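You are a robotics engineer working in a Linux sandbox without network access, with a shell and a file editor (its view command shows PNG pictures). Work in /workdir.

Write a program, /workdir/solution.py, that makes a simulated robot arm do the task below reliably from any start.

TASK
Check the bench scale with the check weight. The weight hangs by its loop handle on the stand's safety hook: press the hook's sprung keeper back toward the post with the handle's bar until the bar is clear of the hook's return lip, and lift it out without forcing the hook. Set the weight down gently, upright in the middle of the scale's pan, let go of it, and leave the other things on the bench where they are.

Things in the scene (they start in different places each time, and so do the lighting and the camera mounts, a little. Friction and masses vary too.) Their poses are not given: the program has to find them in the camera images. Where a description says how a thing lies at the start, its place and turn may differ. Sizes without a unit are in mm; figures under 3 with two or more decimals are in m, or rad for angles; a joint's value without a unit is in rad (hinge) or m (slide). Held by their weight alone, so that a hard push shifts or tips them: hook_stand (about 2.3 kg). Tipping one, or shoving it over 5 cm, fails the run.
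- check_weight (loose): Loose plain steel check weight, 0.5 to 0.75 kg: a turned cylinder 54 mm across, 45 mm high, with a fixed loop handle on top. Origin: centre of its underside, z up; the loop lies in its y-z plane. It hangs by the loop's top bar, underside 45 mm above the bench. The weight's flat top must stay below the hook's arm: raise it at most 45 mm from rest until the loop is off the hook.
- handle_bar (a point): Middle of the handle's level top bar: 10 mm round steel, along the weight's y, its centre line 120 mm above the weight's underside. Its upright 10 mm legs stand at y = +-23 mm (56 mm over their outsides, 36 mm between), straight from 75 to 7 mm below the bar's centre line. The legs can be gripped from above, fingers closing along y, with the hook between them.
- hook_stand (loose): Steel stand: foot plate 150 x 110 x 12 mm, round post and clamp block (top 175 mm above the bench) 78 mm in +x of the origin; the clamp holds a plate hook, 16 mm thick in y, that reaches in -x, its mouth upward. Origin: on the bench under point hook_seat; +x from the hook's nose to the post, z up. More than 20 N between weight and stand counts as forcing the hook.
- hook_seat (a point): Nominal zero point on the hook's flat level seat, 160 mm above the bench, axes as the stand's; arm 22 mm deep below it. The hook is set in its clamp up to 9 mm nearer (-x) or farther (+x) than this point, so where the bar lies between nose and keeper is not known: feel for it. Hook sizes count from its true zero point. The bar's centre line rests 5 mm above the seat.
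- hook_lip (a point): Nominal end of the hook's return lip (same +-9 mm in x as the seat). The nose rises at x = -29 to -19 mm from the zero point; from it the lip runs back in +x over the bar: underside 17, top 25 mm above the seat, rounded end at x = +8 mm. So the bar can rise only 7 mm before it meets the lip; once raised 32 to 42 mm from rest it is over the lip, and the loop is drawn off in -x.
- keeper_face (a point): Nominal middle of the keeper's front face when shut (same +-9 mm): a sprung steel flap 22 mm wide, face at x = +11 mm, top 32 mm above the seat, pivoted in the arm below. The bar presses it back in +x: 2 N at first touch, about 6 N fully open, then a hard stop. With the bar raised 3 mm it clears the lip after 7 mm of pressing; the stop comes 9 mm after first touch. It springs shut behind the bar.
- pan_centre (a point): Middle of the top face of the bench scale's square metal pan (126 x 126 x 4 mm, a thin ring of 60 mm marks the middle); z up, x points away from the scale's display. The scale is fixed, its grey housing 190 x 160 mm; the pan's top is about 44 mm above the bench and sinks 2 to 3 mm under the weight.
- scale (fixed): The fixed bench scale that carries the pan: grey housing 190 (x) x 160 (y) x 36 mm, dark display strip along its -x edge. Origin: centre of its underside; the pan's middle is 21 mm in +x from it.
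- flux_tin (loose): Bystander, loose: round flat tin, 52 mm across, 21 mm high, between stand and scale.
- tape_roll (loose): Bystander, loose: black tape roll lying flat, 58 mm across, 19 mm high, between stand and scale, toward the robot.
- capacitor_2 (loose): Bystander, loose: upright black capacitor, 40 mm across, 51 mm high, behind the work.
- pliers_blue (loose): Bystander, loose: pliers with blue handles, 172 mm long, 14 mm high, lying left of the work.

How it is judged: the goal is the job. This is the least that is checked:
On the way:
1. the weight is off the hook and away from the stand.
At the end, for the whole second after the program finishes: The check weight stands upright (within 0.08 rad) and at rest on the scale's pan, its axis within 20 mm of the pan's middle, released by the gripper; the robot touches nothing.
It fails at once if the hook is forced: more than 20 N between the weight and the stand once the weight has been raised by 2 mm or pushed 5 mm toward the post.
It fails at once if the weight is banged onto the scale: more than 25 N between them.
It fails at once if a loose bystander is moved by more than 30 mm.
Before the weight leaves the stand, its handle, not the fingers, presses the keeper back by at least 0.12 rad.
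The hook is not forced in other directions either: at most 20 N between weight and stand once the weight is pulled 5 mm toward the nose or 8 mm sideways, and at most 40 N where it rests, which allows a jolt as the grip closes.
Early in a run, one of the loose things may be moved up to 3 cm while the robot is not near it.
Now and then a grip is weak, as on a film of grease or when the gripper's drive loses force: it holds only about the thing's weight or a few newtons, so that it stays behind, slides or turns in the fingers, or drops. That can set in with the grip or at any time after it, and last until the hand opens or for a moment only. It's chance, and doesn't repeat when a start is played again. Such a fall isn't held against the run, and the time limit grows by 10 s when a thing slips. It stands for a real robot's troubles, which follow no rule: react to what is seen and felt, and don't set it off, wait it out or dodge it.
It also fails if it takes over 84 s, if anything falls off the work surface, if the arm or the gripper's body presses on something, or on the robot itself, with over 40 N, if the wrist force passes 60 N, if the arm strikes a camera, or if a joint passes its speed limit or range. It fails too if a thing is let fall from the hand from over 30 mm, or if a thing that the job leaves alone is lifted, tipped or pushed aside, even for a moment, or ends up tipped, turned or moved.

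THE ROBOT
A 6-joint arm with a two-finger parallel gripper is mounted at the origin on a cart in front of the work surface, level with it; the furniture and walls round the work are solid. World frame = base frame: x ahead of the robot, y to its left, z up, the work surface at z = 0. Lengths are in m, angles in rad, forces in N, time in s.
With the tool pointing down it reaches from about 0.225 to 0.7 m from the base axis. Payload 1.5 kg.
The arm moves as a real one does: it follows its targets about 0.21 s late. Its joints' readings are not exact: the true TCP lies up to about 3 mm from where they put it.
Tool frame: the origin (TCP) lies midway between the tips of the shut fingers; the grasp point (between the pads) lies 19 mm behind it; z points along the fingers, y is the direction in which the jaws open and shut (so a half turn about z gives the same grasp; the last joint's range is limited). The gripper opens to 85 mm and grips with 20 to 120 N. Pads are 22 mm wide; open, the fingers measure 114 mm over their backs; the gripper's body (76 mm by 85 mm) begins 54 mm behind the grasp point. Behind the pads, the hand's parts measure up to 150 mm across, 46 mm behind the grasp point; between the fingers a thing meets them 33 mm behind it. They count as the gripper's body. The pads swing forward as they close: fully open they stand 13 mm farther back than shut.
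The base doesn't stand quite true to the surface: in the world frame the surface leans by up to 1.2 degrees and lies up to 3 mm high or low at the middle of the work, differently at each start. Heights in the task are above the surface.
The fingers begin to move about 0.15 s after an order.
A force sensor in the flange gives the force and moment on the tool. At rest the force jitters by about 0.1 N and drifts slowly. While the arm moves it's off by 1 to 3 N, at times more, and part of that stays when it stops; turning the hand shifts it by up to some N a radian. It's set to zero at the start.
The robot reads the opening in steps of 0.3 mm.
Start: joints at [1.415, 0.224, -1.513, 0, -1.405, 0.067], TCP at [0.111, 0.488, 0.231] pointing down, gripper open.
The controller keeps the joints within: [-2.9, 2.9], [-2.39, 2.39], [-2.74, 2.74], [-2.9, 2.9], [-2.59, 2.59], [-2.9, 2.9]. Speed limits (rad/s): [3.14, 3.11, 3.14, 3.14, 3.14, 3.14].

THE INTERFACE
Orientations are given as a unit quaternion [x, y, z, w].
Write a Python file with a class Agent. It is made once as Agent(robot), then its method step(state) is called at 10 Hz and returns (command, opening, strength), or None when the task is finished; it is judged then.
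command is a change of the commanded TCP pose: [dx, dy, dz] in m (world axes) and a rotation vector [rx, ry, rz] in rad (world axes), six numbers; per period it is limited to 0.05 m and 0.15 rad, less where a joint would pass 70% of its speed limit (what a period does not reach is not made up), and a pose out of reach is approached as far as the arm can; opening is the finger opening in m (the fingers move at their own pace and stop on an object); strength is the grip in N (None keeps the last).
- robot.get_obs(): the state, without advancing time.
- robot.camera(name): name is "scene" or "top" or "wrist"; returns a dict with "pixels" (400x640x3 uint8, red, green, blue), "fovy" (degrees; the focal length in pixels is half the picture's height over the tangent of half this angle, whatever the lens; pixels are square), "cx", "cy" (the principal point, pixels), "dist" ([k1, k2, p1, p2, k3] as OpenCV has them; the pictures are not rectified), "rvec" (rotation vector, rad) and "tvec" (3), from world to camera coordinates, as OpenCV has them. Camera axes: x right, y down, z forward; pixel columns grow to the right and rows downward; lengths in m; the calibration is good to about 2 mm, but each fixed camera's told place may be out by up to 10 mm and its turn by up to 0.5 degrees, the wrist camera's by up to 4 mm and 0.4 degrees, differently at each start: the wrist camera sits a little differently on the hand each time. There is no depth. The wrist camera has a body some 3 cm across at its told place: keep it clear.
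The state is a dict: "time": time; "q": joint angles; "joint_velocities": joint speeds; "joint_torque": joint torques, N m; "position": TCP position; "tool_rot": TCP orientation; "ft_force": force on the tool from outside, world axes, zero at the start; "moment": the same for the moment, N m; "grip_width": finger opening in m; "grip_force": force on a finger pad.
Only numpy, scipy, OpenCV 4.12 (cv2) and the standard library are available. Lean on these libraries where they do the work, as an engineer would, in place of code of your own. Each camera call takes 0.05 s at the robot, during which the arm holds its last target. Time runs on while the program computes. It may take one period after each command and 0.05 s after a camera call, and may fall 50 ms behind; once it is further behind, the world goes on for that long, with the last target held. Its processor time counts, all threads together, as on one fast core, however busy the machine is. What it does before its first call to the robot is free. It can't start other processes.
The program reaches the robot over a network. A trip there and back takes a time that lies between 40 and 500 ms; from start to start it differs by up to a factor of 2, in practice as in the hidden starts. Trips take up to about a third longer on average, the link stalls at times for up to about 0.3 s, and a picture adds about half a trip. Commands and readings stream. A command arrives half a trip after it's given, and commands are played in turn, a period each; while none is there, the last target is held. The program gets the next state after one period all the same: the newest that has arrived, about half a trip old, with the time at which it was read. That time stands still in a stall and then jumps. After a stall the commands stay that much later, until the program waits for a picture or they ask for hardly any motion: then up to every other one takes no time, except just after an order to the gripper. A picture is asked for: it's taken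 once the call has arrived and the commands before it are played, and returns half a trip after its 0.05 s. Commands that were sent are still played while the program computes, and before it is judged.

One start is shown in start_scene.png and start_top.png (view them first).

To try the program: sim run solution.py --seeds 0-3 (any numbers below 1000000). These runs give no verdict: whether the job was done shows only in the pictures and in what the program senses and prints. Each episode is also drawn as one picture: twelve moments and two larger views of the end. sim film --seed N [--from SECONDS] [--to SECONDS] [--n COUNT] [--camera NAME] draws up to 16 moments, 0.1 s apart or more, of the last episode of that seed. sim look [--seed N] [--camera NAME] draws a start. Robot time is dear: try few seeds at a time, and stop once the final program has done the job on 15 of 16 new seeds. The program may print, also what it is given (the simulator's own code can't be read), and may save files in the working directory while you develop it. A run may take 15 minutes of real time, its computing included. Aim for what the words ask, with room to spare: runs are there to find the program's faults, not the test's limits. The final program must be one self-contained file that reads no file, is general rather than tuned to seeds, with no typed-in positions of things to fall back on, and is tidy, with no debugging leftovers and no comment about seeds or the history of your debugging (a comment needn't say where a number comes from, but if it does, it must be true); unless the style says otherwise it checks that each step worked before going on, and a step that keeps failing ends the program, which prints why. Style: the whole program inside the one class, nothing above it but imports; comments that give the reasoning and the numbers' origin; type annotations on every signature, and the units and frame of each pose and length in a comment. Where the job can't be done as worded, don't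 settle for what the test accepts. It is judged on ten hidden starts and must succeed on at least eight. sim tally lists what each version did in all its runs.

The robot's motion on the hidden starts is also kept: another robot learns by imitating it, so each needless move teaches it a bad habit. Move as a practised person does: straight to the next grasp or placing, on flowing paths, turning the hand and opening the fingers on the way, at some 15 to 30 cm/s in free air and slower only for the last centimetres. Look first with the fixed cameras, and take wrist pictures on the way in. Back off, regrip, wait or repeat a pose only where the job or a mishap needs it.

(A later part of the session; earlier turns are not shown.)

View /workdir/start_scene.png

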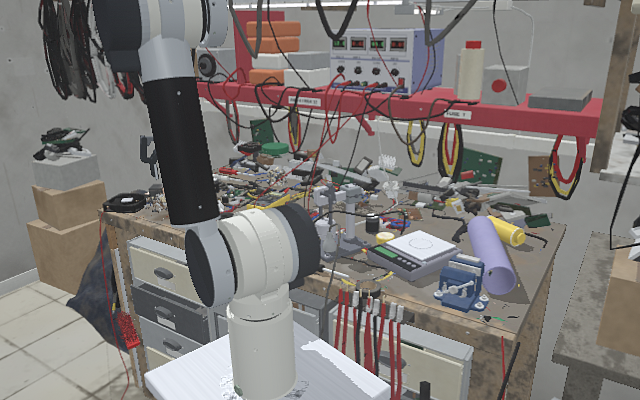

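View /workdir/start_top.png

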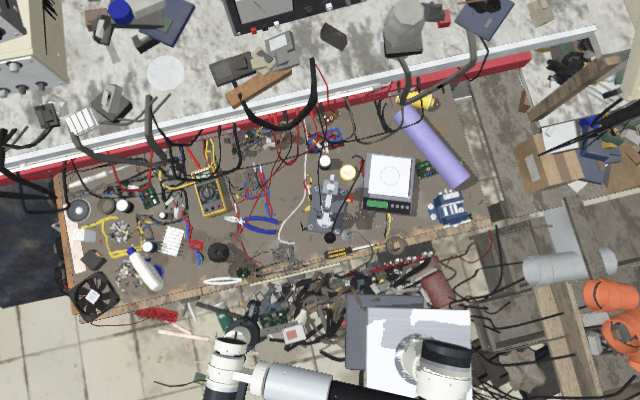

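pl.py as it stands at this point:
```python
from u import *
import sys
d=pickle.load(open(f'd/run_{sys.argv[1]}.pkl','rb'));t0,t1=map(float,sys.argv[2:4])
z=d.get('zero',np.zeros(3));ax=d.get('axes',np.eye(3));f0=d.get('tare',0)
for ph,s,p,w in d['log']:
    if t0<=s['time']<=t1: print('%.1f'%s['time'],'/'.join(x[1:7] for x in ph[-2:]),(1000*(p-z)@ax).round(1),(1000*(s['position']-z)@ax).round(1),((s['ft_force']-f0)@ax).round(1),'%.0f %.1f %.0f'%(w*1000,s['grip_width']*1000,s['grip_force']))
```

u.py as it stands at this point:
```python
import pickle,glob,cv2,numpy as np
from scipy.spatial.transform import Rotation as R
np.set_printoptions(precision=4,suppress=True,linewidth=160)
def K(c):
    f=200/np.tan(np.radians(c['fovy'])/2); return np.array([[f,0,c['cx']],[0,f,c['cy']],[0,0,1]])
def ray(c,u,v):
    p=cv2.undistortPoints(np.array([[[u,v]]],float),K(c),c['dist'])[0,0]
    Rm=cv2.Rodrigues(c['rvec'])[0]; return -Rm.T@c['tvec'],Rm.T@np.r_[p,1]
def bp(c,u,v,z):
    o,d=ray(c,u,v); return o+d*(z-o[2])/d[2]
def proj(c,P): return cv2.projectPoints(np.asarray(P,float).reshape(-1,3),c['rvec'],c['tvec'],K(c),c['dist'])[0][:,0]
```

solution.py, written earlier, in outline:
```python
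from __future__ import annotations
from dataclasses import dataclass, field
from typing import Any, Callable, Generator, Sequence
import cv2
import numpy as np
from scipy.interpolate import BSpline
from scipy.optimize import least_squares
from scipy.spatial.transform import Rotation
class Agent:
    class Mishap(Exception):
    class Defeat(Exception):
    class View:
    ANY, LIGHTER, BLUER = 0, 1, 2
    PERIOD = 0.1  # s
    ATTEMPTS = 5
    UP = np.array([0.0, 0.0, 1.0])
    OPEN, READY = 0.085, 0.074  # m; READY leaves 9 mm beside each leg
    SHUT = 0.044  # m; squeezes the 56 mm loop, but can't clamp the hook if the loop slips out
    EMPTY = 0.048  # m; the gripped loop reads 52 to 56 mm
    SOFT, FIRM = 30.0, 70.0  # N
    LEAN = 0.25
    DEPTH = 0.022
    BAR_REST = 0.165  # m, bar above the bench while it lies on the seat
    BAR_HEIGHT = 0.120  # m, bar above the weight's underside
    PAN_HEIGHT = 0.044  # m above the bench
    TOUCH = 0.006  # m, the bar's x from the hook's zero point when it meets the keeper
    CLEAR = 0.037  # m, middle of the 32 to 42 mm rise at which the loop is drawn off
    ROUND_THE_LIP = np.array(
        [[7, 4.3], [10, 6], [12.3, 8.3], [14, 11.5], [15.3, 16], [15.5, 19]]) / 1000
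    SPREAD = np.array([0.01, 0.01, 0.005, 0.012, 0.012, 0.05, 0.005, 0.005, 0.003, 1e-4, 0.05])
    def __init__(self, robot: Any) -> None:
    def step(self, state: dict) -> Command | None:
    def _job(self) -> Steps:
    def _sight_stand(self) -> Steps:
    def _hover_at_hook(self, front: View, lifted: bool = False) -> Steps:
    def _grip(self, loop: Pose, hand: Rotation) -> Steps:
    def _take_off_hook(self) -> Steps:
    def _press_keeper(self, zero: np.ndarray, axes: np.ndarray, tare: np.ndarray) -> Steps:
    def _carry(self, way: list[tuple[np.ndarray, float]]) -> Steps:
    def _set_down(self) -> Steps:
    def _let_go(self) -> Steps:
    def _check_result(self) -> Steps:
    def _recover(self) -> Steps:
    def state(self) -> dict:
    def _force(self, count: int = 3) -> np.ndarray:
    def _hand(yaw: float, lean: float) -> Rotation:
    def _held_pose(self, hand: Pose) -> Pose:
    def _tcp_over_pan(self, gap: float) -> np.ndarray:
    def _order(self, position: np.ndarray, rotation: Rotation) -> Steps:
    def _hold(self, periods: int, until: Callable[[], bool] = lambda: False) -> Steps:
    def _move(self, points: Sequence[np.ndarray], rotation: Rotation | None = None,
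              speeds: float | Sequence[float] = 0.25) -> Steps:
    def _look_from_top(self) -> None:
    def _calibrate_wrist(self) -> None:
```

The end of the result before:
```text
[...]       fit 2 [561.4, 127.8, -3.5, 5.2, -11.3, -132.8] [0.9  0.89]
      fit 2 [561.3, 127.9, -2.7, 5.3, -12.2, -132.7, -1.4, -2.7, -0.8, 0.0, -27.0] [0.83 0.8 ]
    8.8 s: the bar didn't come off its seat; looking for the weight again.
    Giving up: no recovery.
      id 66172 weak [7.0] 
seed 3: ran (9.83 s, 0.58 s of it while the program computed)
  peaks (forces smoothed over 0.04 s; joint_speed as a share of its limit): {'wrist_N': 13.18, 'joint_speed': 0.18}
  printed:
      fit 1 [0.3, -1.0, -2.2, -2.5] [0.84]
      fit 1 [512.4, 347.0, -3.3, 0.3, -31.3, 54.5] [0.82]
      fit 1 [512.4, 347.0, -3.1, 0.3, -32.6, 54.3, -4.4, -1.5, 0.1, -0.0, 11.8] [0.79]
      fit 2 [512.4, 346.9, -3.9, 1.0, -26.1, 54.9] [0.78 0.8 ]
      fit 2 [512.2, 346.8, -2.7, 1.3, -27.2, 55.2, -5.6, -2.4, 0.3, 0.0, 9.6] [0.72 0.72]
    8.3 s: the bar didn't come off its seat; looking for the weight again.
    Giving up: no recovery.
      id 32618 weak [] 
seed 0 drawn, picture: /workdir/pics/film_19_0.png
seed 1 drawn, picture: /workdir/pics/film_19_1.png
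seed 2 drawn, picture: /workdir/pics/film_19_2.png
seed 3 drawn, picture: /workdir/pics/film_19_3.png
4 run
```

```bash
cd /workdir; python3 pl.py 25147 5 9;echo;python3 pl.py 32618 5.5 9;echo; python3 pl.py 92788 4 18
```

```text
5.1 grip/move [333.4 419.7 202.8] [330.8 419.8 213.7] [ 4.  -6.   1.1] 74 85.0 0
5.2 grip/move [335.7 419.4 193.7] [330.7 420.  213.6] [ 3.6 -6.5  1.4] 74 85.0 0
5.3 grip/move [337.9 419.2 184.7] [330.8 420.2 213.5] [ 3.9 -6.3  1.6] 74 85.0 0
5.4 grip/move [340.2 418.9 175.6] [330.9 420.3 213.3] [ 3.8 -6.   1.8] 74 85.0 0
5.5 grip/move [342.4 418.7 166.5] [331.9 421.3 212.6] [ 3.5 -6.1  1.6] 74 74.6 0
5.6 grip/move [344.7 418.4 157.5] [333.9 423.  209.7] [ 3.8 -6.1  2.4] 74 73.9 0
5.7 grip/move [346.5 418.2 150. ] [335.1 422.1 201.1] [ 5.4 -5.8  2.4] 74 73.9 0
5.8 grip/move [347.2 418.2 147.4] [336.3 420.9 191. ] [ 4.2 -5.8  1.6] 74 73.9 0
5.9 grip/hold [347.2 418.2 147.4] [338.3 420.2 181.6] [ 4.7 -6.1  2. ] 74 73.9 0
6.0 grip/hold [347.2 418.2 147.4] [340.8 419.7 172.7] [ 4.7 -5.9  2.6] 44 73.9 0
6.1 grip/hold [347.2 418.2 147.4] [343.1 419.2 163.7] [ 4.4 -5.   1.7] 44 73.9 0
6.2 grip/hold [347.2 418.2 147.4] [345.1 418.7 155.8] [ 4.2 -5.7  1.8] 44 73.9 0
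6.3 grip/hold [347.2 418.2 147.4] [346.3 418.4 150.9] [ 3.9 -6.1  0.8] 44 73.9 0
6.4 grip/hold [347.2 418.2 147.4] [346.9 418.4 149. ] [ 4.4 -5.5  1.5] 44 73.9 0
6.5 grip/hold [347.2 418.2 147.4] [347.1 418.6 148.6] [ 4.1 -5.5  1.9] 44 62.5 0
6.6 take_o/move [347.2 418.3 148.6] [347.6 418.9 148.8] [ 2.  -5.6 10.6] 44 54.5 32
6.7 take_o/move [347.2 418.8 151.3] [347.7 418.9 148.8] [ 2.2 -4.9 10.6] 44 54.5 32
6.8 take_o/move [347.2 419.  152.5] [347.7 418.9 148.8] [ 1.3 -4.8 10.8] 44 54.5 32
6.9 take_o/hold [347.2 419.  152.5] [347.9 419.  149.1] [ 1.4 -3.4 16.4] 44 53.1 71
7.0 take_o/hold [347.2 419.  152.5] [348.  419.1 149.1] [ 0.7 -4.2 16.8] 44 53.1 71
7.1 take_o/hold [347.2 419.  152.5] [348.  419.  149.1] [ 0.9 -4.  16.8] 44 53.1 71
7.2 take_o/hold [347.2 419.  152.5] [348.  419.1 149.1] [ 1.1 -3.4 17.2] 44 53.1 71
7.3 take_o/hold [347.2 419.  152.5] [348.  419.  149.1] [ 1.8 -3.5 16.4] 44 53.1 71
7.4 take_o/hold [347.2 419.  152.5] [348.  419.  149.1] [ 2.3 -3.9 16.2] 44 53.1 71
7.5 take_o/hold [347.2 419.  152.5] [348.  419.1 149.1] [ 2.5 -4.2 16.2] 44 53.1 71
7.6 take_o/hold [347.2 419.  152.5] [348.  419.  149.1] [ 2.9 -4.1 16.3] 44 53.1 71
7.7 take_o/hold [347.2 419.  152.5] [348.  419.  149.1] [ 3.  -4.  15.9] 44 53.1 71
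7.8 take_o/hold [347.2 419.  152.5] [348.  419.  149.1] [ 3.  -4.1 16.1] 44 53.1 71
7.9 take_o/hold [347.2 419.  152.5] [348.  419.  149.1] [ 3.  -4.1 16.1] 44 53.1 71
8.0 take_o/hold [347.2 419.  152.5] [348.  419.  149.1] [ 3.  -4.1 16. ] 44 53.1 71
8.1 take_o/hold [347.2 419.  152.5] [348.  419.1 149.1] [ 3.1 -4.  16.1] 44 53.1 71
8.2 take_o/hold [347.2 419.  152.5] [348.  419.  149.1] [ 3.1 -4.  16.1] 44 53.1 71
8.3 take_o/hold [347.2 419.  152.5] [348.  419.  149.1] [ 3.1 -3.8 16.1] 44 53.1 71
8.4  [347.2 419.  152.5] [348.  419.  149.1] [ 3.2 -4.1 16. ] 44 53.1 71

5.5 grip/move [503.8 346.5 168.7] [494.5 346.3 205.8] [ 0.4 -1.6 -0.7] 74 82.6 0
5.6 grip/move [506.  346.6 159.7] [494.8 345.7 203.8] [ 0.2 -2.  -0.2] 74 73.9 0
5.7 grip/move [508.3 346.8 150.7] [497.8 347.5 200. ] [ 0.3 -0.8  1.5] 74 73.9 0
5.8 grip/move [510.2 346.9 143.4] [499.7 347.8 191.6] [ 0.2 -1.6  0.5] 74 73.9 0
5.9 grip/move [510.8 346.9 140.9] [500.9 347.4 181.3] [-1.4 -1.4 -0.8] 74 73.9 0
6.0 grip/hold [510.8 346.9 140.9] [502.7 347.5 171.8] [-0.8 -1.2 -0.4] 74 73.9 0
6.1 grip/hold [510.8 346.9 140.9] [505.1 347.5 162.8] [ 0.1 -1.5  0.6] 44 73.9 0
6.2 grip/hold [510.8 346.9 140.9] [507.4 347.3 154.2] [-0.3 -2.6  0.2] 44 73.9 0
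6.3 grip/hold [510.8 346.9 140.9] [509.1 347.1 147.1] [ 0.  -1.2 -0.2] 44 73.9 0
6.4 grip/hold [510.8 346.9 140.9] [510.  347.1 143.3] [ 0.3 -1.1 -0.3] 44 73.9 0
6.5 grip/hold [510.8 346.9 140.9] [510.6 347.2 142.2] [-0.  -1.5  0.4] 44 71.5 0
6.6 take_o/move [510.7 346.7 143.4] [510.8 347.3 142. ] [-0.1 -1.2  0.5] 44 57.6 0
6.7 take_o/move [510.7 346.6 145.9] [511.3 347.5 142.3] [-1.3 -0.7  7.7] 44 54.5 32
6.8 take_o/hold [510.7 346.6 145.9] [511.3 347.5 142.3] [-2.1 -0.5  8.3] 44 54.5 32
6.9 take_o/hold [510.7 346.6 145.9] [511.7 347.6 142.5] [-1.9 -0.3 12.8] 44 53.1 71
7.0 take_o/hold [510.7 346.6 145.9] [511.6 347.6 142.5] [-2.7 -0.5 13. ] 44 53.1 71
7.1 take_o/hold [510.7 346.6 145.9] [511.6 347.6 142.5] [-2.1 -0.8 12.9] 44 53.1 71
7.2 take_o/hold [510.7 346.6 145.9] [511.7 347.5 142.5] [-0.9  1.1 12. ] 44 53.1 71
7.3 take_o/hold [510.7 346.6 145.9] [511.6 347.3 142.6] [0.  0.7 9.3] 44 53.1 71
7.4 take_o/hold [510.7 346.6 145.9] [511.5 347.1 142.6] [1.  0.4 8.4] 44 53.1 72
7.5 take_o/hold [510.7 346.6 145.9] [511.5 347.1 142.6] [1. 0. 8.] 44 53.1 72
7.6 take_o/hold [510.7 346.6 145.9] [511.5 347.1 142.6] [1.2 0.2 8.1] 44 53.1 72
7.7 take_o/hold [510.7 346.6 145.9] [511.5 347.1 142.6] [1.1 0.2 8.3] 44 53.1 72
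7.8 take_o/hold [510.7 346.6 145.9] [511.5 347.1 142.6] [0.9 0.2 8.2] 44 53.1 72
7.9 take_o/hold [510.7 346.6 145.9] [511.5 347.1 142.6] [1.2 0.1 8.2] 44 53.1 72
8.0 take_o/hold [510.7 346.6 145.9] [511.5 347.1 142.6] [1.1 0.1 8.1] 44 53.1 72
8.1 take_o/hold [510.7 346.6 145.9] [511.5 347.1 142.6] [1.2 0.1 8.3] 44 53.1 72
8.2 take_o/hold [510.7 346.6 145.9] [511.5 347.1 142.6] [0.9 0.  8.1] 44 53.1 72
8.3  [510.7 346.6 145.9] [511.5 347.1 142.6] [0.8 0.2 8.2] 44 53.1 72

4.4 grip/move [-11.    0.2  54.3] [-13.4   0.6  65.4] [-0.6  0.1 -0.3] 74 85.0 0
4.5 grip/move [-8.6  0.2 45.2] [-13.5   0.7  65.4] [-0.2  0.1 -0.5] 74 85.0 0
4.6 grip/move [-6.2  0.3 36.2] [-13.5   0.7  65.2] [-0.3 -0.1 -0.1] 74 85.0 0
4.7 grip/move [-3.8  0.3 27.1] [-13.5   0.3  63.6] [-0.1  0.2 -0.1] 74 74.6 0
4.8 grip/move [-1.3  0.3 18.1] [-11.6   0.6  60.3] [0.2 0.2 0.4] 74 73.9 0
4.9 grip/move [1.1 0.3 9. ] [-8.3  1.5 53.8] [-0.3 -0.  -0.2] 74 73.9 0
5.0 grip/move [3.1 0.4 1.5] [-6.8  1.  43.6] [ 0.2 -0.2  0.2] 74 73.9 0
5.1 grip/move [ 3.8  0.4 -1. ] [-4.8  0.7 33.7] [ 0.7 -0.3  0.8] 74 73.9 0
5.2 grip/hold [ 3.8  0.4 -1. ] [-2.5  0.7 24.5] [0.7 0.7 0.2] 74 73.9 0
5.3 grip/hold [ 3.8  0.4 -1. ] [-0.3  0.8 15.4] [-0.4  0.2  0.6] 44 73.9 0
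5.4 grip/hold [ 3.8  0.4 -1. ] [1.6 0.7 7.4] [-0.1 -0.5 -0.6] 44 73.9 0
5.5 grip/hold [ 3.8  0.4 -1. ] [2.7 0.7 2.3] [ 0.6 -0.2  0.1] 44 73.9 0
5.6 grip/hold [ 3.8  0.4 -1. ] [3.3 0.8 0.4] [-0.4  0.2 -0. ] 44 73.9 0
5.7 grip/hold [ 3.8  0.4 -1. ] [3.7 0.9 0.1] [-0.4  0.   0.2] 44 62.5 0
5.8 take_o/move [3.8 0.3 0.1] [4.1 1.2 0.3] [-1.8 -0.9  7.9] 44 54.5 32
5.9 take_o/move [3.8 0.1 2.9] [4.1 1.2 0.3] [-1.3 -0.3  7.7] 44 54.5 32
6.0 take_o/move [ 3.8 -0.   4. ] [4.3 1.3 0.5] [-1.7 -1.3 13.9] 44 53.1 71
6.1 take_o/hold [ 3.8 -0.   4. ] [4.4 1.3 0.5] [-1.4 -0.4 13.3] 44 53.1 71
6.2 take_o/hold [ 3.8 -0.   4. ] [4.4 1.3 0.5] [-1.6  0.1 13.3] 44 53.1 71
6.3 take_o/hold [ 3.8 -0.   4. ] [4.5 1.2 0.5] [-2.4  1.7 11.9] 44 53.1 71
6.4 take_o/hold [ 3.8 -0.   4. ] [4.4 0.9 0.7] [0.9 2.2 5.9] 44 53.1 72
6.5 take_o/hold [ 3.8 -0.   4. ] [4.1 0.4 0.7] [1.4 1.  4.7] 44 53.1 72
6.6 take_o/hold [ 3.8 -0.   4. ] [ 3.8 -0.   0.7] [1.9 1.3 2.6] 44 53.1 73
6.7 press_/press_ [ 5.8 -0.   4.2] [ 3.  -0.8  0.9] [ 0.6  0.4 -1.5] 44 53.1 73
6.8 press_/press_ [7.7 0.  4.7] [ 2.6 -1.1  1. ] [ 0.5  0.5 -5.5] 44 53.1 74
6.9 press_/press_ [9.4 0.  5.7] [ 2.8 -1.2  1.5] [ 0.5  0.4 -6.5] 44 53.1 74
7.0 press_/press_ [10.5  0.   6.5] [ 3.6 -0.9  2.5] [ 0.5 -0.2 -6.4] 44 53.1 74
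7.1 press_/press_ [10.5  0.   6.5] [ 4.8 -0.1  4.7] [-2.6 -0.1 -6. ] 44 53.1 74
7.2 press_/press_ [10.5  0.   6.5] [6.  0.6 5.8] [-2.9 -1.1 -6.8] 44 53.1 74
7.3 press_/press_ [11.9 -0.   7.9] [7.3 1.5 6.1] [-3.8 -0.4 -6.2] 44 53.1 74
7.4 press_/press_ [12.8  0.   9.2] [8.9 1.4 6.5] [-4.   0.1 -6.4] 44 53.1 74
7.5 press_/press_ [13.4 -0.  10.4] [9.9 1.  7. ] [-4.2  0.6 -6.2] 44 53.1 74
7.6 press_/press_ [13.7 -0.  10.9] [10.4  0.5  7.3] [-3.8  0.6 -6.6] 44 53.1 74
7.7 press_/press_ [14.1 -0.  12. ] [11.3  0.1  8. ] [-3.4 -0.  -6.3] 44 53.1 74
7.8 press_/press_ [14.6  0.  13.7] [12.5 -0.2  9.2] [-3.6  0.5 -5.9] 44 53.1 74
7.9 press_/press_ [15.  -0.  15.1] [13.4 -0.3 10.3] [-3.7 -0.7 -6.5] 44 53.1 74
8.0 press_/press_ [15.3 -0.  15.9] [13.8 -0.1 11.1] [-3.2 -0.3 -6.5] 44 53.1 74
8.1 press_/press_ [15.4  0.  16.9] [14.1  0.  12. ] [-2.9 -0.4 -6.4] 44 53.1 74
8.2 press_/press_ [15.4 -0.  18.2] [14.6  0.1 13.4] [-3.1  0.2 -6.6] 44 53.1 74
8.3 press_/press_ [15.5  0.  19. ] [15.   0.2 14.8] [-3.2 -0.1 -6.4] 44 53.1 74
8.4 carry/move [15.4 -0.  21.9] [15.4  0.2 15.9] [-3.4 -0.2 -6.7] 44 53.1 74
8.5 carry/move [14.3 -0.  26.8] [15.5  0.2 16.8] [-3.1  0.2 -6.8] 44 53.1 74
8.6 carry/move [11.6  0.  31.3] [15.5  0.2 17.6] [-2.9  0.2 -6.5] 44 53.1 74
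8.7 carry/move [ 7.1 -0.  34.7] [15.5  0.1 18.3] [-2.8  0.2 -6.9] 44 53.1 74
8.8 carry/move [ 1.1  0.  36.6] [15.3 -0.  19.3] [-2.9  0.1 -6.5] 44 53.1 74
8.9 carry/move [-6.1 -0.  37. ] [14.6 -0.6 21. ] [-2.6  0.5 -7.1] 44 53.1 74
9.0 carry/move [-14.1   0.   37. ] [13.8 -1.3 26.3] [-1.4 -1.  -7.2] 44 53.1 74
9.1 carry/move [-23.2   0.   37. ] [13.4 -1.  34.7] [ 0.3  0.  -5.2] 44 53.1 74
9.2 carry/move [-33.1   0.   37. ] [ 8.2 -0.3 38.5] [ 2.   0.3 -5.7] 44 53.1 74
9.3 carry/move [-44.1  -0.   37. ] [-0.9 -0.3 37.8] [ 0.4  0.4 -6. ] 44 53.1 74
9.4 carry/move [-56.1  -0.   37. ] [-10.8  -0.6  37.1] [-0.1 -0.3 -6.9] 44 53.1 74
9.5 carry/move [-68.6  -3.7  37. ] [-19.   -0.3  37.3] [ 0.5  0.6 -6.5] 44 53.1 74
9.6 carry/move [-78.  -14.8  37. ] [-28.    0.1  37.6] [ 0.8 -0.5 -5.5] 44 53.1 74
9.7 carry/move [-83.  -30.5  37. ] [-38.5   0.1  37.6] [ 0.8 -0.5 -6.3] 44 53.1 74
9.8 carry/move [-84.9 -48.8  37. ] [-49.7  -0.1  37.6] [ 1.4  0.3 -6.1] 44 53.1 74
9.9 carry/move [-84.7 -68.9  37. ] [-61.5  -2.6  37.5] [ 0.1  0.9 -6.6] 44 53.1 74
10.0 carry/move [-83.2 -90.6  37. ] [-72.1  -9.6  37.5] [ 0.8 -0.3 -6.2] 44 53.1 74
10.1 carry/move [ -80.5 -113.3   37. ] [-80.5 -19.7  37.8] [-0.2  1.1 -5.5] 44 53.1 74
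10.2 carry/move [ -76.8 -136.8   37. ] [-84.2 -35.6  38.3] [-0.3  0.7 -6.4] 44 53.1 74
10.3 carry/move [ -72.4 -160.8   37. ] [-85.1 -54.5  38.6] [ 0.2 -0.5 -5.4] 44 53.1 74
10.4 carry/move [ -67.2 -184.9   37. ] [-84.7 -74.8  38.5] [-0.2  0.8 -5.7] 44 53.1 74
10.5 carry/move [ -61.6 -209.1   36.9] [-82.7 -96.6  38.5] [-0.5 -0.1 -6.6] 44 53.1 74
10.6 carry/move [ -55.9 -233.2   36.5] [ -79.7 -119.4   38.5] [ 0.9 -0.5 -7.8] 44 53.1 74
10.7 carry/move [ -50.3 -257.    35.4] [ -75.7 -142.8   38.6] [ 0.   0.1 -6.8] 44 53.1 74
10.8 carry/move [ -44.8 -280.2   33.7] [ -71.  -166.6   38.6] [-0.1  2.1 -5.9] 44 53.1 74
10.9 carry/move [ -39.5 -302.6   31.2] [ -65.7 -190.6   38.5] [ 0.2 -0.  -6.6] 44 53.1 74
11.0 carry/move [ -34.7 -322.5   28.3] [ -60.1 -214.5   38.2] [-0.5  0.5 -6.2] 44 53.1 74
11.1 carry/move [ -31.4 -336.6   25.8] [ -55.5 -238.6   37.5] [ 0.7  0.1 -6.8] 44 53.1 74
11.2 carry/move [ -29.4 -345.1   24. ] [ -51.8 -262.3   36.1] [-0.4  0.5 -6.1] 44 53.1 74
11.3 carry/move [ -28.7 -347.9   23.3] [ -46.9 -284.8   34. ] [ 0.   1.5 -6.2] 44 53.1 74
11.4 set_do/move [ -28.6 -349.6   22.3] [ -41.7 -305.5   31.7] [ 0.3 -0.6 -7.2] 44 53.1 74
11.8 set_do/move [ -28.3 -354.6   19. ] [ -30.4 -344.4   24.7] [-0.3 -0.1 -6.6] 44 53.1 74
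11.9 set_do/move [ -28.  -360.1   13.9] [ -29.7 -346.1   24.2] [-0.  -0.  -6.3] 44 53.1 74
12.0 set_do/move [ -27.9 -362.7    8.9] [ -29.2 -347.    23.9] [ 0.2 -0.4 -6.3] 44 53.1 74
12.1 set_do/move [ -27.8 -362.9    6.9] [ -28.7 -348.7   23.2] [-0.1  0.3 -6.5] 44 53.1 74
12.2 set_do [ -27.8 -362.9    6.9] [ -27.7 -352.3   21.4] [ 0.2  0.8 -5.6] 44 53.1 74
12.3 set_do [ -27.8 -362.9    6.9] [ -26.1 -357.    18.8] [ 0.2  0.  -5.8] 44 53.1 74
12.4 set_do [ -27.8 -362.9    6.9] [ -24.8 -360.5   15.5] [ 0.3 -0.2 -5.1] 44 53.1 74
12.5 set_do [ -27.8 -362.9    6.9] [ -26.1 -362.    11.1] [-0.1  0.5 -5.1] 44 53.1 74
12.6 set_do [ -27.8 -362.9    5.9] [ -27.1 -362.4    8.8] [ 0.1  0.6 -5.7] 44 53.1 74
12.7 set_do [ -27.8 -362.9    4.9] [ -27.1 -362.5    8.4] [ 0.3  0.5 -5.1] 44 53.1 74
12.8 set_do [ -27.8 -362.9    4.1] [ -27.2 -362.5    8.1] [-0.   0.8 -5.6] 44 53.1 74
12.9 set_do [ -27.8 -362.9    3.9] [ -27.4 -362.6    7.9] [ 0.3  0.5 -5.7] 44 53.1 74
13.0 set_do [ -27.8 -362.9    3.3] [ -27.4 -362.6    7.3] [ 0.  -0.3 -5.2] 44 53.1 74
13.1 set_do [ -27.8 -362.9    2.3] [ -27.6 -362.6    6.1] [ 0.2  0.4 -5.6] 44 53.1 74
13.2 set_do [ -27.8 -362.9    1.3] [ -27.7 -362.6    5.1] [-0.2  0.  -5.3] 44 53.1 74
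13.3 set_do [ -27.8 -362.9    0.6] [ -27.7 -362.6    4.6] [ 0.3  0.2 -5.6] 44 53.1 74
13.4 set_do [ -27.8 -362.9    0.2] [ -27.6 -362.6    4.2] [ 0.1 -0.2 -5.6] 44 53.1 74
13.5 set_do [ -27.8 -362.9   -0.6] [ -27.6 -362.7    3.4] [ 0.4  0.4 -5. ] 44 53.1 74
13.6 set_do [ -27.8 -362.9   -1.5] [ -27.6 -362.7    2.5] [ 0.4 -0.1 -5.9] 44 53.1 74
13.7 set_do [ -27.8 -362.9   -2.3] [ -27.7 -362.7    1.7] [ 0.3  0.2 -6.1] 44 53.1 74
13.8 set_do [ -27.7 -362.9   -2.9] [ -27.6 -362.7    1.1] [ 0.7  0.  -6.4] 44 53.1 74
13.9 set_do [ -27.7 -362.9   -3.6] [ -27.6 -362.7    0.4] [ 0.3  0.2 -6.5] 44 53.1 74
14.0 set_do [ -27.7 -362.9   -4.4] [ -27.6 -362.7   -0.4] [ 0.5  0.1 -6.3] 44 53.1 74
14.1 set_do [ -27.7 -362.9   -5.2] [ -27.6 -362.7   -1.2] [ 0.3  0.1 -5.9] 44 53.1 74
14.2 set_do [ -27.7 -362.8   -5.9] [ -27.5 -362.7   -1.9] [ 0.5  0.3 -4.8] 44 53.1 74
14.3 set_do [ -27.7 -362.8   -6.3] [ -27.3 -362.7   -2.3] [ 0.1  0.3 -3.8] 44 53.1 74
14.4 let_go/hold [ -27.7 -362.8   -6.3] [ -27.2 -362.7   -2.9] [-0.5  0.4 -2.6] 85 53.1 75
14.5 let_go/hold [ -27.7 -362.8   -6.3] [ -27.1 -362.7   -3.5] [-0.5  0.4 -1.3] 85 53.1 75
14.6 let_go/hold [ -27.7 -362.8   -6.3] [ -27.1 -362.7   -4.1] [-0.6  0.3  0.4] 85 53.1 75
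14.7 let_go/hold [ -27.7 -362.8   -6.3] [ -27.  -362.7   -4.6] [-0.6  0.2  1.7] 85 53.1 75
14.8 check_/move [ -28.5 -362.9   -3.5] [ -27.1 -362.7   -5.2] [ 0.3  0.1 -0.2] 85 64.9 0
14.9 check_/move [ -30.6 -362.9    4.8] [ -27.3 -362.7   -5.5] [0.1 0.5 0.1] 85 78.4 0
15.0 check_/move [ -34.3 -362.9   18.6] [ -27.4 -362.7   -5.6] [0.1 0.2 0.1] 85 85.0 0
15.1 check_/move [ -39.1 -362.9   36.5] [ -27.4 -362.7   -5.6] [ 0.1  0.2 -0. ] 85 85.0 0
15.2 check_/move [ -42.7 -363.    50.3] [ -27.4 -362.7   -5.6] [ 0.2  0.2 -0.1] 85 85.0 0
15.3 check_/move [ -44.9 -363.    58.6] [ -30.7 -362.4   -2.8] [ 0.3  0.4 -1.9] 85 85.0 0
15.4 check_/move [ -45.6 -363.    61.4] [ -35.5 -362.3    6.9] [ 0.7 -0.1 -1.1] 85 85.0 0
15.5  [ -45.6 -363.    61.4] [ -38.1 -362.2   23.4] [ 0.8  0.3 -0.9] 85 85.0 0
```

```bash
cd /workdir; python3 - <<'E'
from u import *
for n,t0,t1 in(('25147',6.0,8.4),('92788',5.3,7.6),('92788',14.6,15.6)):
  d=pickle.load(open(f'd/run_{n}.pkl','rb'));q0=None
  for ph,s,p,w in d['log']:
    if t0<=s['time']<=t1:
        if q0 is None:q0=s['q']
        print('%.1f'%s['time'],((p-s['position'])*1000).round(1),((s['q']-q0)*1000).round(1),s['joint_torque'].round(1),s['ft_force'].round(0))
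  print()
E
cat > ov.py <<'E'
from u import *
import sys
from solution import Agent
A=Agent(None)
def overlay(d,idx,k=3,box=(0,400,120,520)):
    ws=[c for n,c in d['shots'] if n=='wrist'];st=d['log'][0][1]
    class Rb:
        def camera(s,n): return s.c
    A.robot=Rb();A.robot.c=ws[0];A.position=st['position'];A.rotation=R.from_quat(st['tool_rot']);A._calibrate_wrist()
    c=d['shots'][idx][1];A.robot.c=c;v=A._wrist_view()
    im=cv2.resize(cv2.undistort(c['pixels'],K(c),c['dist']),None,fx=k,fy=k,interpolation=cv2.INTER_CUBIC)
    fs=[f for f in d['fits'] if f[0]==idx+1]
    for f in fs[-2:]:
        for p in A._pixels(v,f[2])[0]: cv2.circle(im,tuple(int(x) for x in (p+.5)*k),1,(255,0,255),-1)
    return im[box[0]*k:box[1]*k,box[2]*k:box[3]*k]
if __name__=='__main__':
    ims=[overlay(pickle.load(open(f'd/run_{a.split(":")[0]}.pkl','rb')),int(a.split(':')[1]),3,(0,400,160,480)) for a in sys.argv[1:]]
    cv2.imwrite('a.png',np.hstack(ims)[...,::-1])
E
python3 ov.py 92788:4 92788:5
```

View /workdir/a.png

```text
6.1 [  4.   -1.  -16.3] [0. 0. 0. 0. 0. 0.] [-6.  -6.   5.3 -2.4  1.9 -0.1] [ 4. -5.  2.]
6.2 [ 2.1 -0.5 -8.4] [-3.7  9.5 -8.  -2.2 17.3  0. ] [-5.6 -8.9  6.  -2.4  1.8  0. ] [ 4. -6.  2.]
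6.3 [ 0.9 -0.2 -3.4] [ -6.   15.7 -12.8  -3.7  28.    0. ] [ -5.5 -10.    6.   -2.4   1.8   0.2] [ 4. -6.  1.]
6.4 [ 0.3 -0.2 -1.6] [ -6.9  18.  -14.7  -4.5  32.9   0. ] [-5.7 -8.6  5.5 -2.4  1.8  0.3] [ 4. -6.  1.]
6.5 [ 0.  -0.4 -1.2] [ -7.1  18.5 -15.2  -4.8  34.9  -0. ] [-5.9 -7.5  5.1 -2.3  1.8  0.5] [ 4. -6.  2.]
6.6 [-0.5 -0.6 -0.3] [ -7.2  18.4 -15.2  -6.   36.5   0.7] [-5.9 -6.6  4.7 -1.9  1.5  0.4] [ 2. -6. 11.]
6.7 [-0.5 -0.1  2.5] [ -7.2  18.4 -15.2  -6.2  36.5   0.7] [-5.9 -6.4  4.6 -1.8  1.6  0.4] [ 2. -5. 11.]
6.8 [-0.5  0.1  3.6] [ -7.2  18.4 -15.2  -6.2  36.5   0.7] [-5.9 -6.3  4.6 -1.9  1.6  0.4] [ 1. -5. 11.]
6.9 [-0.7 -0.   3.4] [ -7.2  18.3 -15.1  -7.1  36.8   0.7] [-5.9 -6.3  4.6 -1.3  1.3  0.4] [ 1. -3. 16.]
7.0 [-0.8 -0.1  3.4] [ -7.2  18.3 -15.1  -7.2  37.    0.7] [-6.  -7.8  5.1 -1.4  1.3  0.2] [ 1. -4. 17.]
7.1 [-0.8 -0.   3.4] [ -7.2  18.3 -15.1  -7.2  37.    0.1] [ -6.  -13.    7.4  -1.2   0.7  -0.5] [ 1. -4. 17.]
7.2 [-0.8 -0.1  3.4] [ -7.2  18.3 -15.1  -7.2  37.   -5.6] [ -6.  -19.2  10.4  -0.8  -0.3  -0.5] [ 1. -3. 17.]
7.3 [-0.8 -0.1  3.4] [ -7.2  18.3 -15.1  -7.2  37.  -10.3] [ -6.1 -22.6  12.3  -0.6  -1.   -0.5] [ 2. -3. 16.]
7.4 [-0.8 -0.   3.4] [ -7.2  18.3 -15.1  -7.3  37.  -12.7] [ -6.1 -23.7  13.   -0.4  -1.4  -0.5] [ 2. -4. 16.]
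7.5 [-0.8 -0.1  3.4] [ -7.2  18.3 -15.1  -7.2  37.  -13.7] [ -6.  -24.1  13.3  -0.4  -1.5  -0.4] [ 3. -4. 16.]
7.6 [-0.8 -0.   3.4] [ -7.2  18.3 -15.1  -7.3  37.  -14.2] [ -6.1 -24.3  13.4  -0.4  -1.6  -0.4] [ 3. -4. 16.]
7.7 [-0.8 -0.   3.4] [ -7.2  18.3 -15.1  -7.3  37.  -14.3] [ -6.  -24.3  13.4  -0.4  -1.6  -0.5] [ 3. -4. 16.]
7.8 [-0.8 -0.1  3.4] [ -7.2  18.3 -15.1  -7.3  37.  -14.4] [ -6.1 -24.4  13.4  -0.4  -1.6  -0.4] [ 3. -4. 16.]
7.9 [-0.8 -0.1  3.4] [ -7.2  18.3 -15.1  -7.3  37.  -14.4] [ -6.1 -24.4  13.5  -0.4  -1.6  -0.4] [ 3. -4. 16.]
8.0 [-0.9 -0.   3.4] [ -7.2  18.3 -15.1  -7.3  37.  -14.4] [ -6.1 -24.4  13.5  -0.4  -1.6  -0.4] [ 3. -4. 16.]
8.1 [-0.8 -0.1  3.4] [ -7.2  18.3 -15.1  -7.3  37.  -14.4] [ -6.1 -24.4  13.5  -0.3  -1.6  -0.5] [ 3. -4. 16.]
8.2 [-0.8 -0.   3.4] [ -7.2  18.3 -15.1  -7.3  37.  -14.4] [ -6.1 -24.4  13.5  -0.3  -1.6  -0.4] [ 3. -4. 16.]
8.3 [-0.9 -0.   3.4] [ -7.2  18.3 -15.1  -7.3  37.  -14.4] [ -6.1 -24.4  13.5  -0.4  -1.6  -0.4] [ 3. -4. 16.]
8.4 [-0.9 -0.1  3.4] [ -7.2  18.3 -15.1  -7.3  37.  -14.4] [ -6.1 -24.4  13.5  -0.3  -1.6  -0.4] [ 3. -4. 16.]

5.3 [  3.9   0.6 -16.5] [0. 0. 0. 0. 0. 0.] [ -6.3 -11.7   6.   -0.1   2.2  -0.4] [-5. -0.  0.]
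5.4 [ 2.2  0.2 -8.4] [-2.2 10.7 -4.  -0.  14.5 -1.8] [ -6.  -15.    6.4  -0.4   2.1  -0.4] [-4. -1. -1.]
5.5 [ 1.1 -0.  -3.3] [-3.5 17.6 -6.4 -0.  23.5 -2.9] [ -5.9 -16.2   6.4  -0.7   2.1  -0.4] [-4. -0. -0.]
5.6 [ 0.5 -0.3 -1.4] [-4.  20.2 -7.2 -0.  27.7 -3.4] [ -6.1 -14.5   6.   -0.9   2.1  -0.4] [-5. -0. -0.]
5.7 [ 0.3 -0.5 -1.1] [-4.2 20.7 -7.4 -0.  29.3 -3.6] [ -6.2 -13.3   5.8  -1.2   2.1  -0.4] [-5. -0. -0.]
5.8 [ 0.  -0.9 -0.2] [-4.3 20.7 -7.3 -0.1 30.7 -3.7] [ -6.2 -12.3   5.5  -1.4   1.8  -0.4] [-6. -2.  8.]
5.9 [ 0.1 -1.1  2.6] [-4.3 20.7 -7.3 -0.2 30.7 -3.7] [ -6.2 -12.1   5.4  -1.4   1.9  -0.4] [-5. -1.  7.]
6.0 [-0.1 -1.3  3.5] [-4.3 20.5 -7.1 -0.3 31.3 -3.7] [ -6.2 -12.    5.4  -1.2   1.4  -0.4] [-6. -2. 14.]
6.1 [-0.2 -1.4  3.5] [-4.2 20.5 -7.1 -0.6 31.5 -3.7] [ -5.9 -12.5   6.3  -1.3   1.4  -0.2] [-6. -1. 13.]
6.2 [-0.2 -1.4  3.5] [-4.2 20.6 -7.1 -0.6 31.5 -2.3] [ -5.  -14.6   9.8  -1.6   0.2   0.4] [-6. -0. 13.]
6.3 [-0.3 -1.3  3.5] [-4.2 20.6 -7.1 -1.2 31.5  4.5] [ -4.1 -17.   14.4  -1.9  -1.7   0.4] [-7.  1. 12.]
6.4 [-0.3 -1.   3.3] [-4.2 20.7 -6.6 -1.9 30.2 10.3] [ -3.7 -18.2  15.7  -1.9  -2.2   0.4] [-4.  2.  6.]
6.5 [-0.1 -0.4  3.3] [-4.2 20.7 -6.4 -2.5 27.8 13.2] [ -3.5 -18.6  16.7  -1.9  -2.    0.4] [-3.  1.  4.]
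6.6 [0.  0.  3.2] [-4.2 20.8 -6.  -2.8 25.7 15.1] [ -2.9 -19.8  18.2  -2.1  -2.    0.4] [-3.  2.  2.]
6.7 [2.5 1.6 3.3] [-4.3 20.9 -5.  -3.1 20.6 16.4] [ -1.9 -21.7  20.5  -2.4  -1.3   0.4] [-4.  0. -2.]
6.8 [4.6 2.5 3.6] [-4.3 20.9 -4.3 -3.1 18.1 17.1] [ -0.9 -23.8  22.8  -2.7  -1.    0.4] [-4.  0. -6.]
6.9 [6.  3.  4.2] [-4.3 21.  -3.2 -3.7 17.  17.6] [  0.2 -25.9  23.4  -2.8  -0.9   0.4] [-4.  0. -7.]
7.0 [6.5 2.8 3.9] [-4.3 21.  -1.  -4.4 16.5 17.7] [ -0.2 -22.6  24.1  -2.8  -0.9   0.4] [-4. -0. -7.]
7.1 [5.5 1.7 1.8] [-4.2 21.   3.9 -4.3 14.6 17.7] [ -2.2 -13.7  24.   -2.8  -0.7  -0.1] [-7. -1. -6.]
7.2 [4.6 0.6 0.7] [-4.2 23.8 10.5 -4.4 11.4 16.3] [ -5.3 -15.5  24.4  -2.6  -0.4  -0.5] [-7. -2. -7.]
7.3 [ 4.9 -0.1  1.8] [-4.3 28.1 17.5 -4.3  8.5 13.6] [ -8.  -17.6  24.2  -2.3  -0.3  -0.5] [-8. -2. -7.]
7.4 [ 4.2 -0.3  2.7] [-5.7 31.4 23.3 -4.3  6.2 11.4] [ -7.5 -18.5  23.6  -2.   -0.3  -0.5] [-8. -1. -7.]
7.5 [ 3.7 -0.   3.4] [-7.  32.7 26.3 -4.3  5.1 10.2] [ -7.5 -17.9  23.6  -1.8  -0.4  -0.5] [-9. -1. -7.]

14.6 [-0.6 -0.3 -2.2] [0. 0. 0. 0. 0. 0.] [-6.  -5.7  5.6  0.9  2.5 -0.5] [-5. -0.  0.]
14.7 [-0.6 -0.3 -1.7] [-0.   0.6 -0.6 -0.   1.2  0. ] [-6.  -5.2  5.2  1.   2.4 -0.5] [-5. -0.  1.]
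14.8 [-1.2 -0.5  1.6] [ 0.   1.1 -1.2 -0.   2.1 -0. ] [-6.  -6.   5.5  1.   2.2 -0.5] [-4. -0. -1.]
14.9 [-3.1 -1.  10.2] [ 0.   1.4 -1.5 -0.   2.1 -0. ] [-6.  -6.   5.5  1.   2.2 -0.5] [-4.  0. -0.]
15.0 [-6.4 -2.  24.2] [ 0.   1.5 -1.7 -0.   2.1 -0. ] [-6.  -5.8  5.4  1.1  2.1 -0.5] [-4.  0. -0.]
15.1 [-10.8  -3.2  42.2] [ 0.   1.5 -1.7 -0.   2.1 -0.4] [ -6.  -11.4   5.8   1.1   1.5  -0.4] [-4. -0. -0.]
15.2 [-14.2  -4.2  56. ] [-0.   1.5 -1.7 -0.   2.1 -0.4] [ -6.1 -35.8   8.3   1.1  -1.6  -0.4] [-4. -0. -0.]
15.3 [-13.   -4.1  61.6] [ -0.   -5.4  -1.7   0.7 -11.6  -0.4] [ -6.4 -43.5  15.4   0.7  -1.4  -0.3] [-4.  0. -2.]
15.4 [-9.1 -3.2 54.6] [ -0.  -25.6  -0.5   0.8 -37.   -0.4] [ -6.8 -39.8  23.8   0.6  -1.5  -0.3] [-4. -0. -1.]
15.5 [-6.7 -2.7 38. ] [  0.  -51.9   9.1   0.8 -68.7  -0.4] [ -7.2 -31.   19.7   0.6  -1.4  -0.2] [-4.  0. -1.]
```

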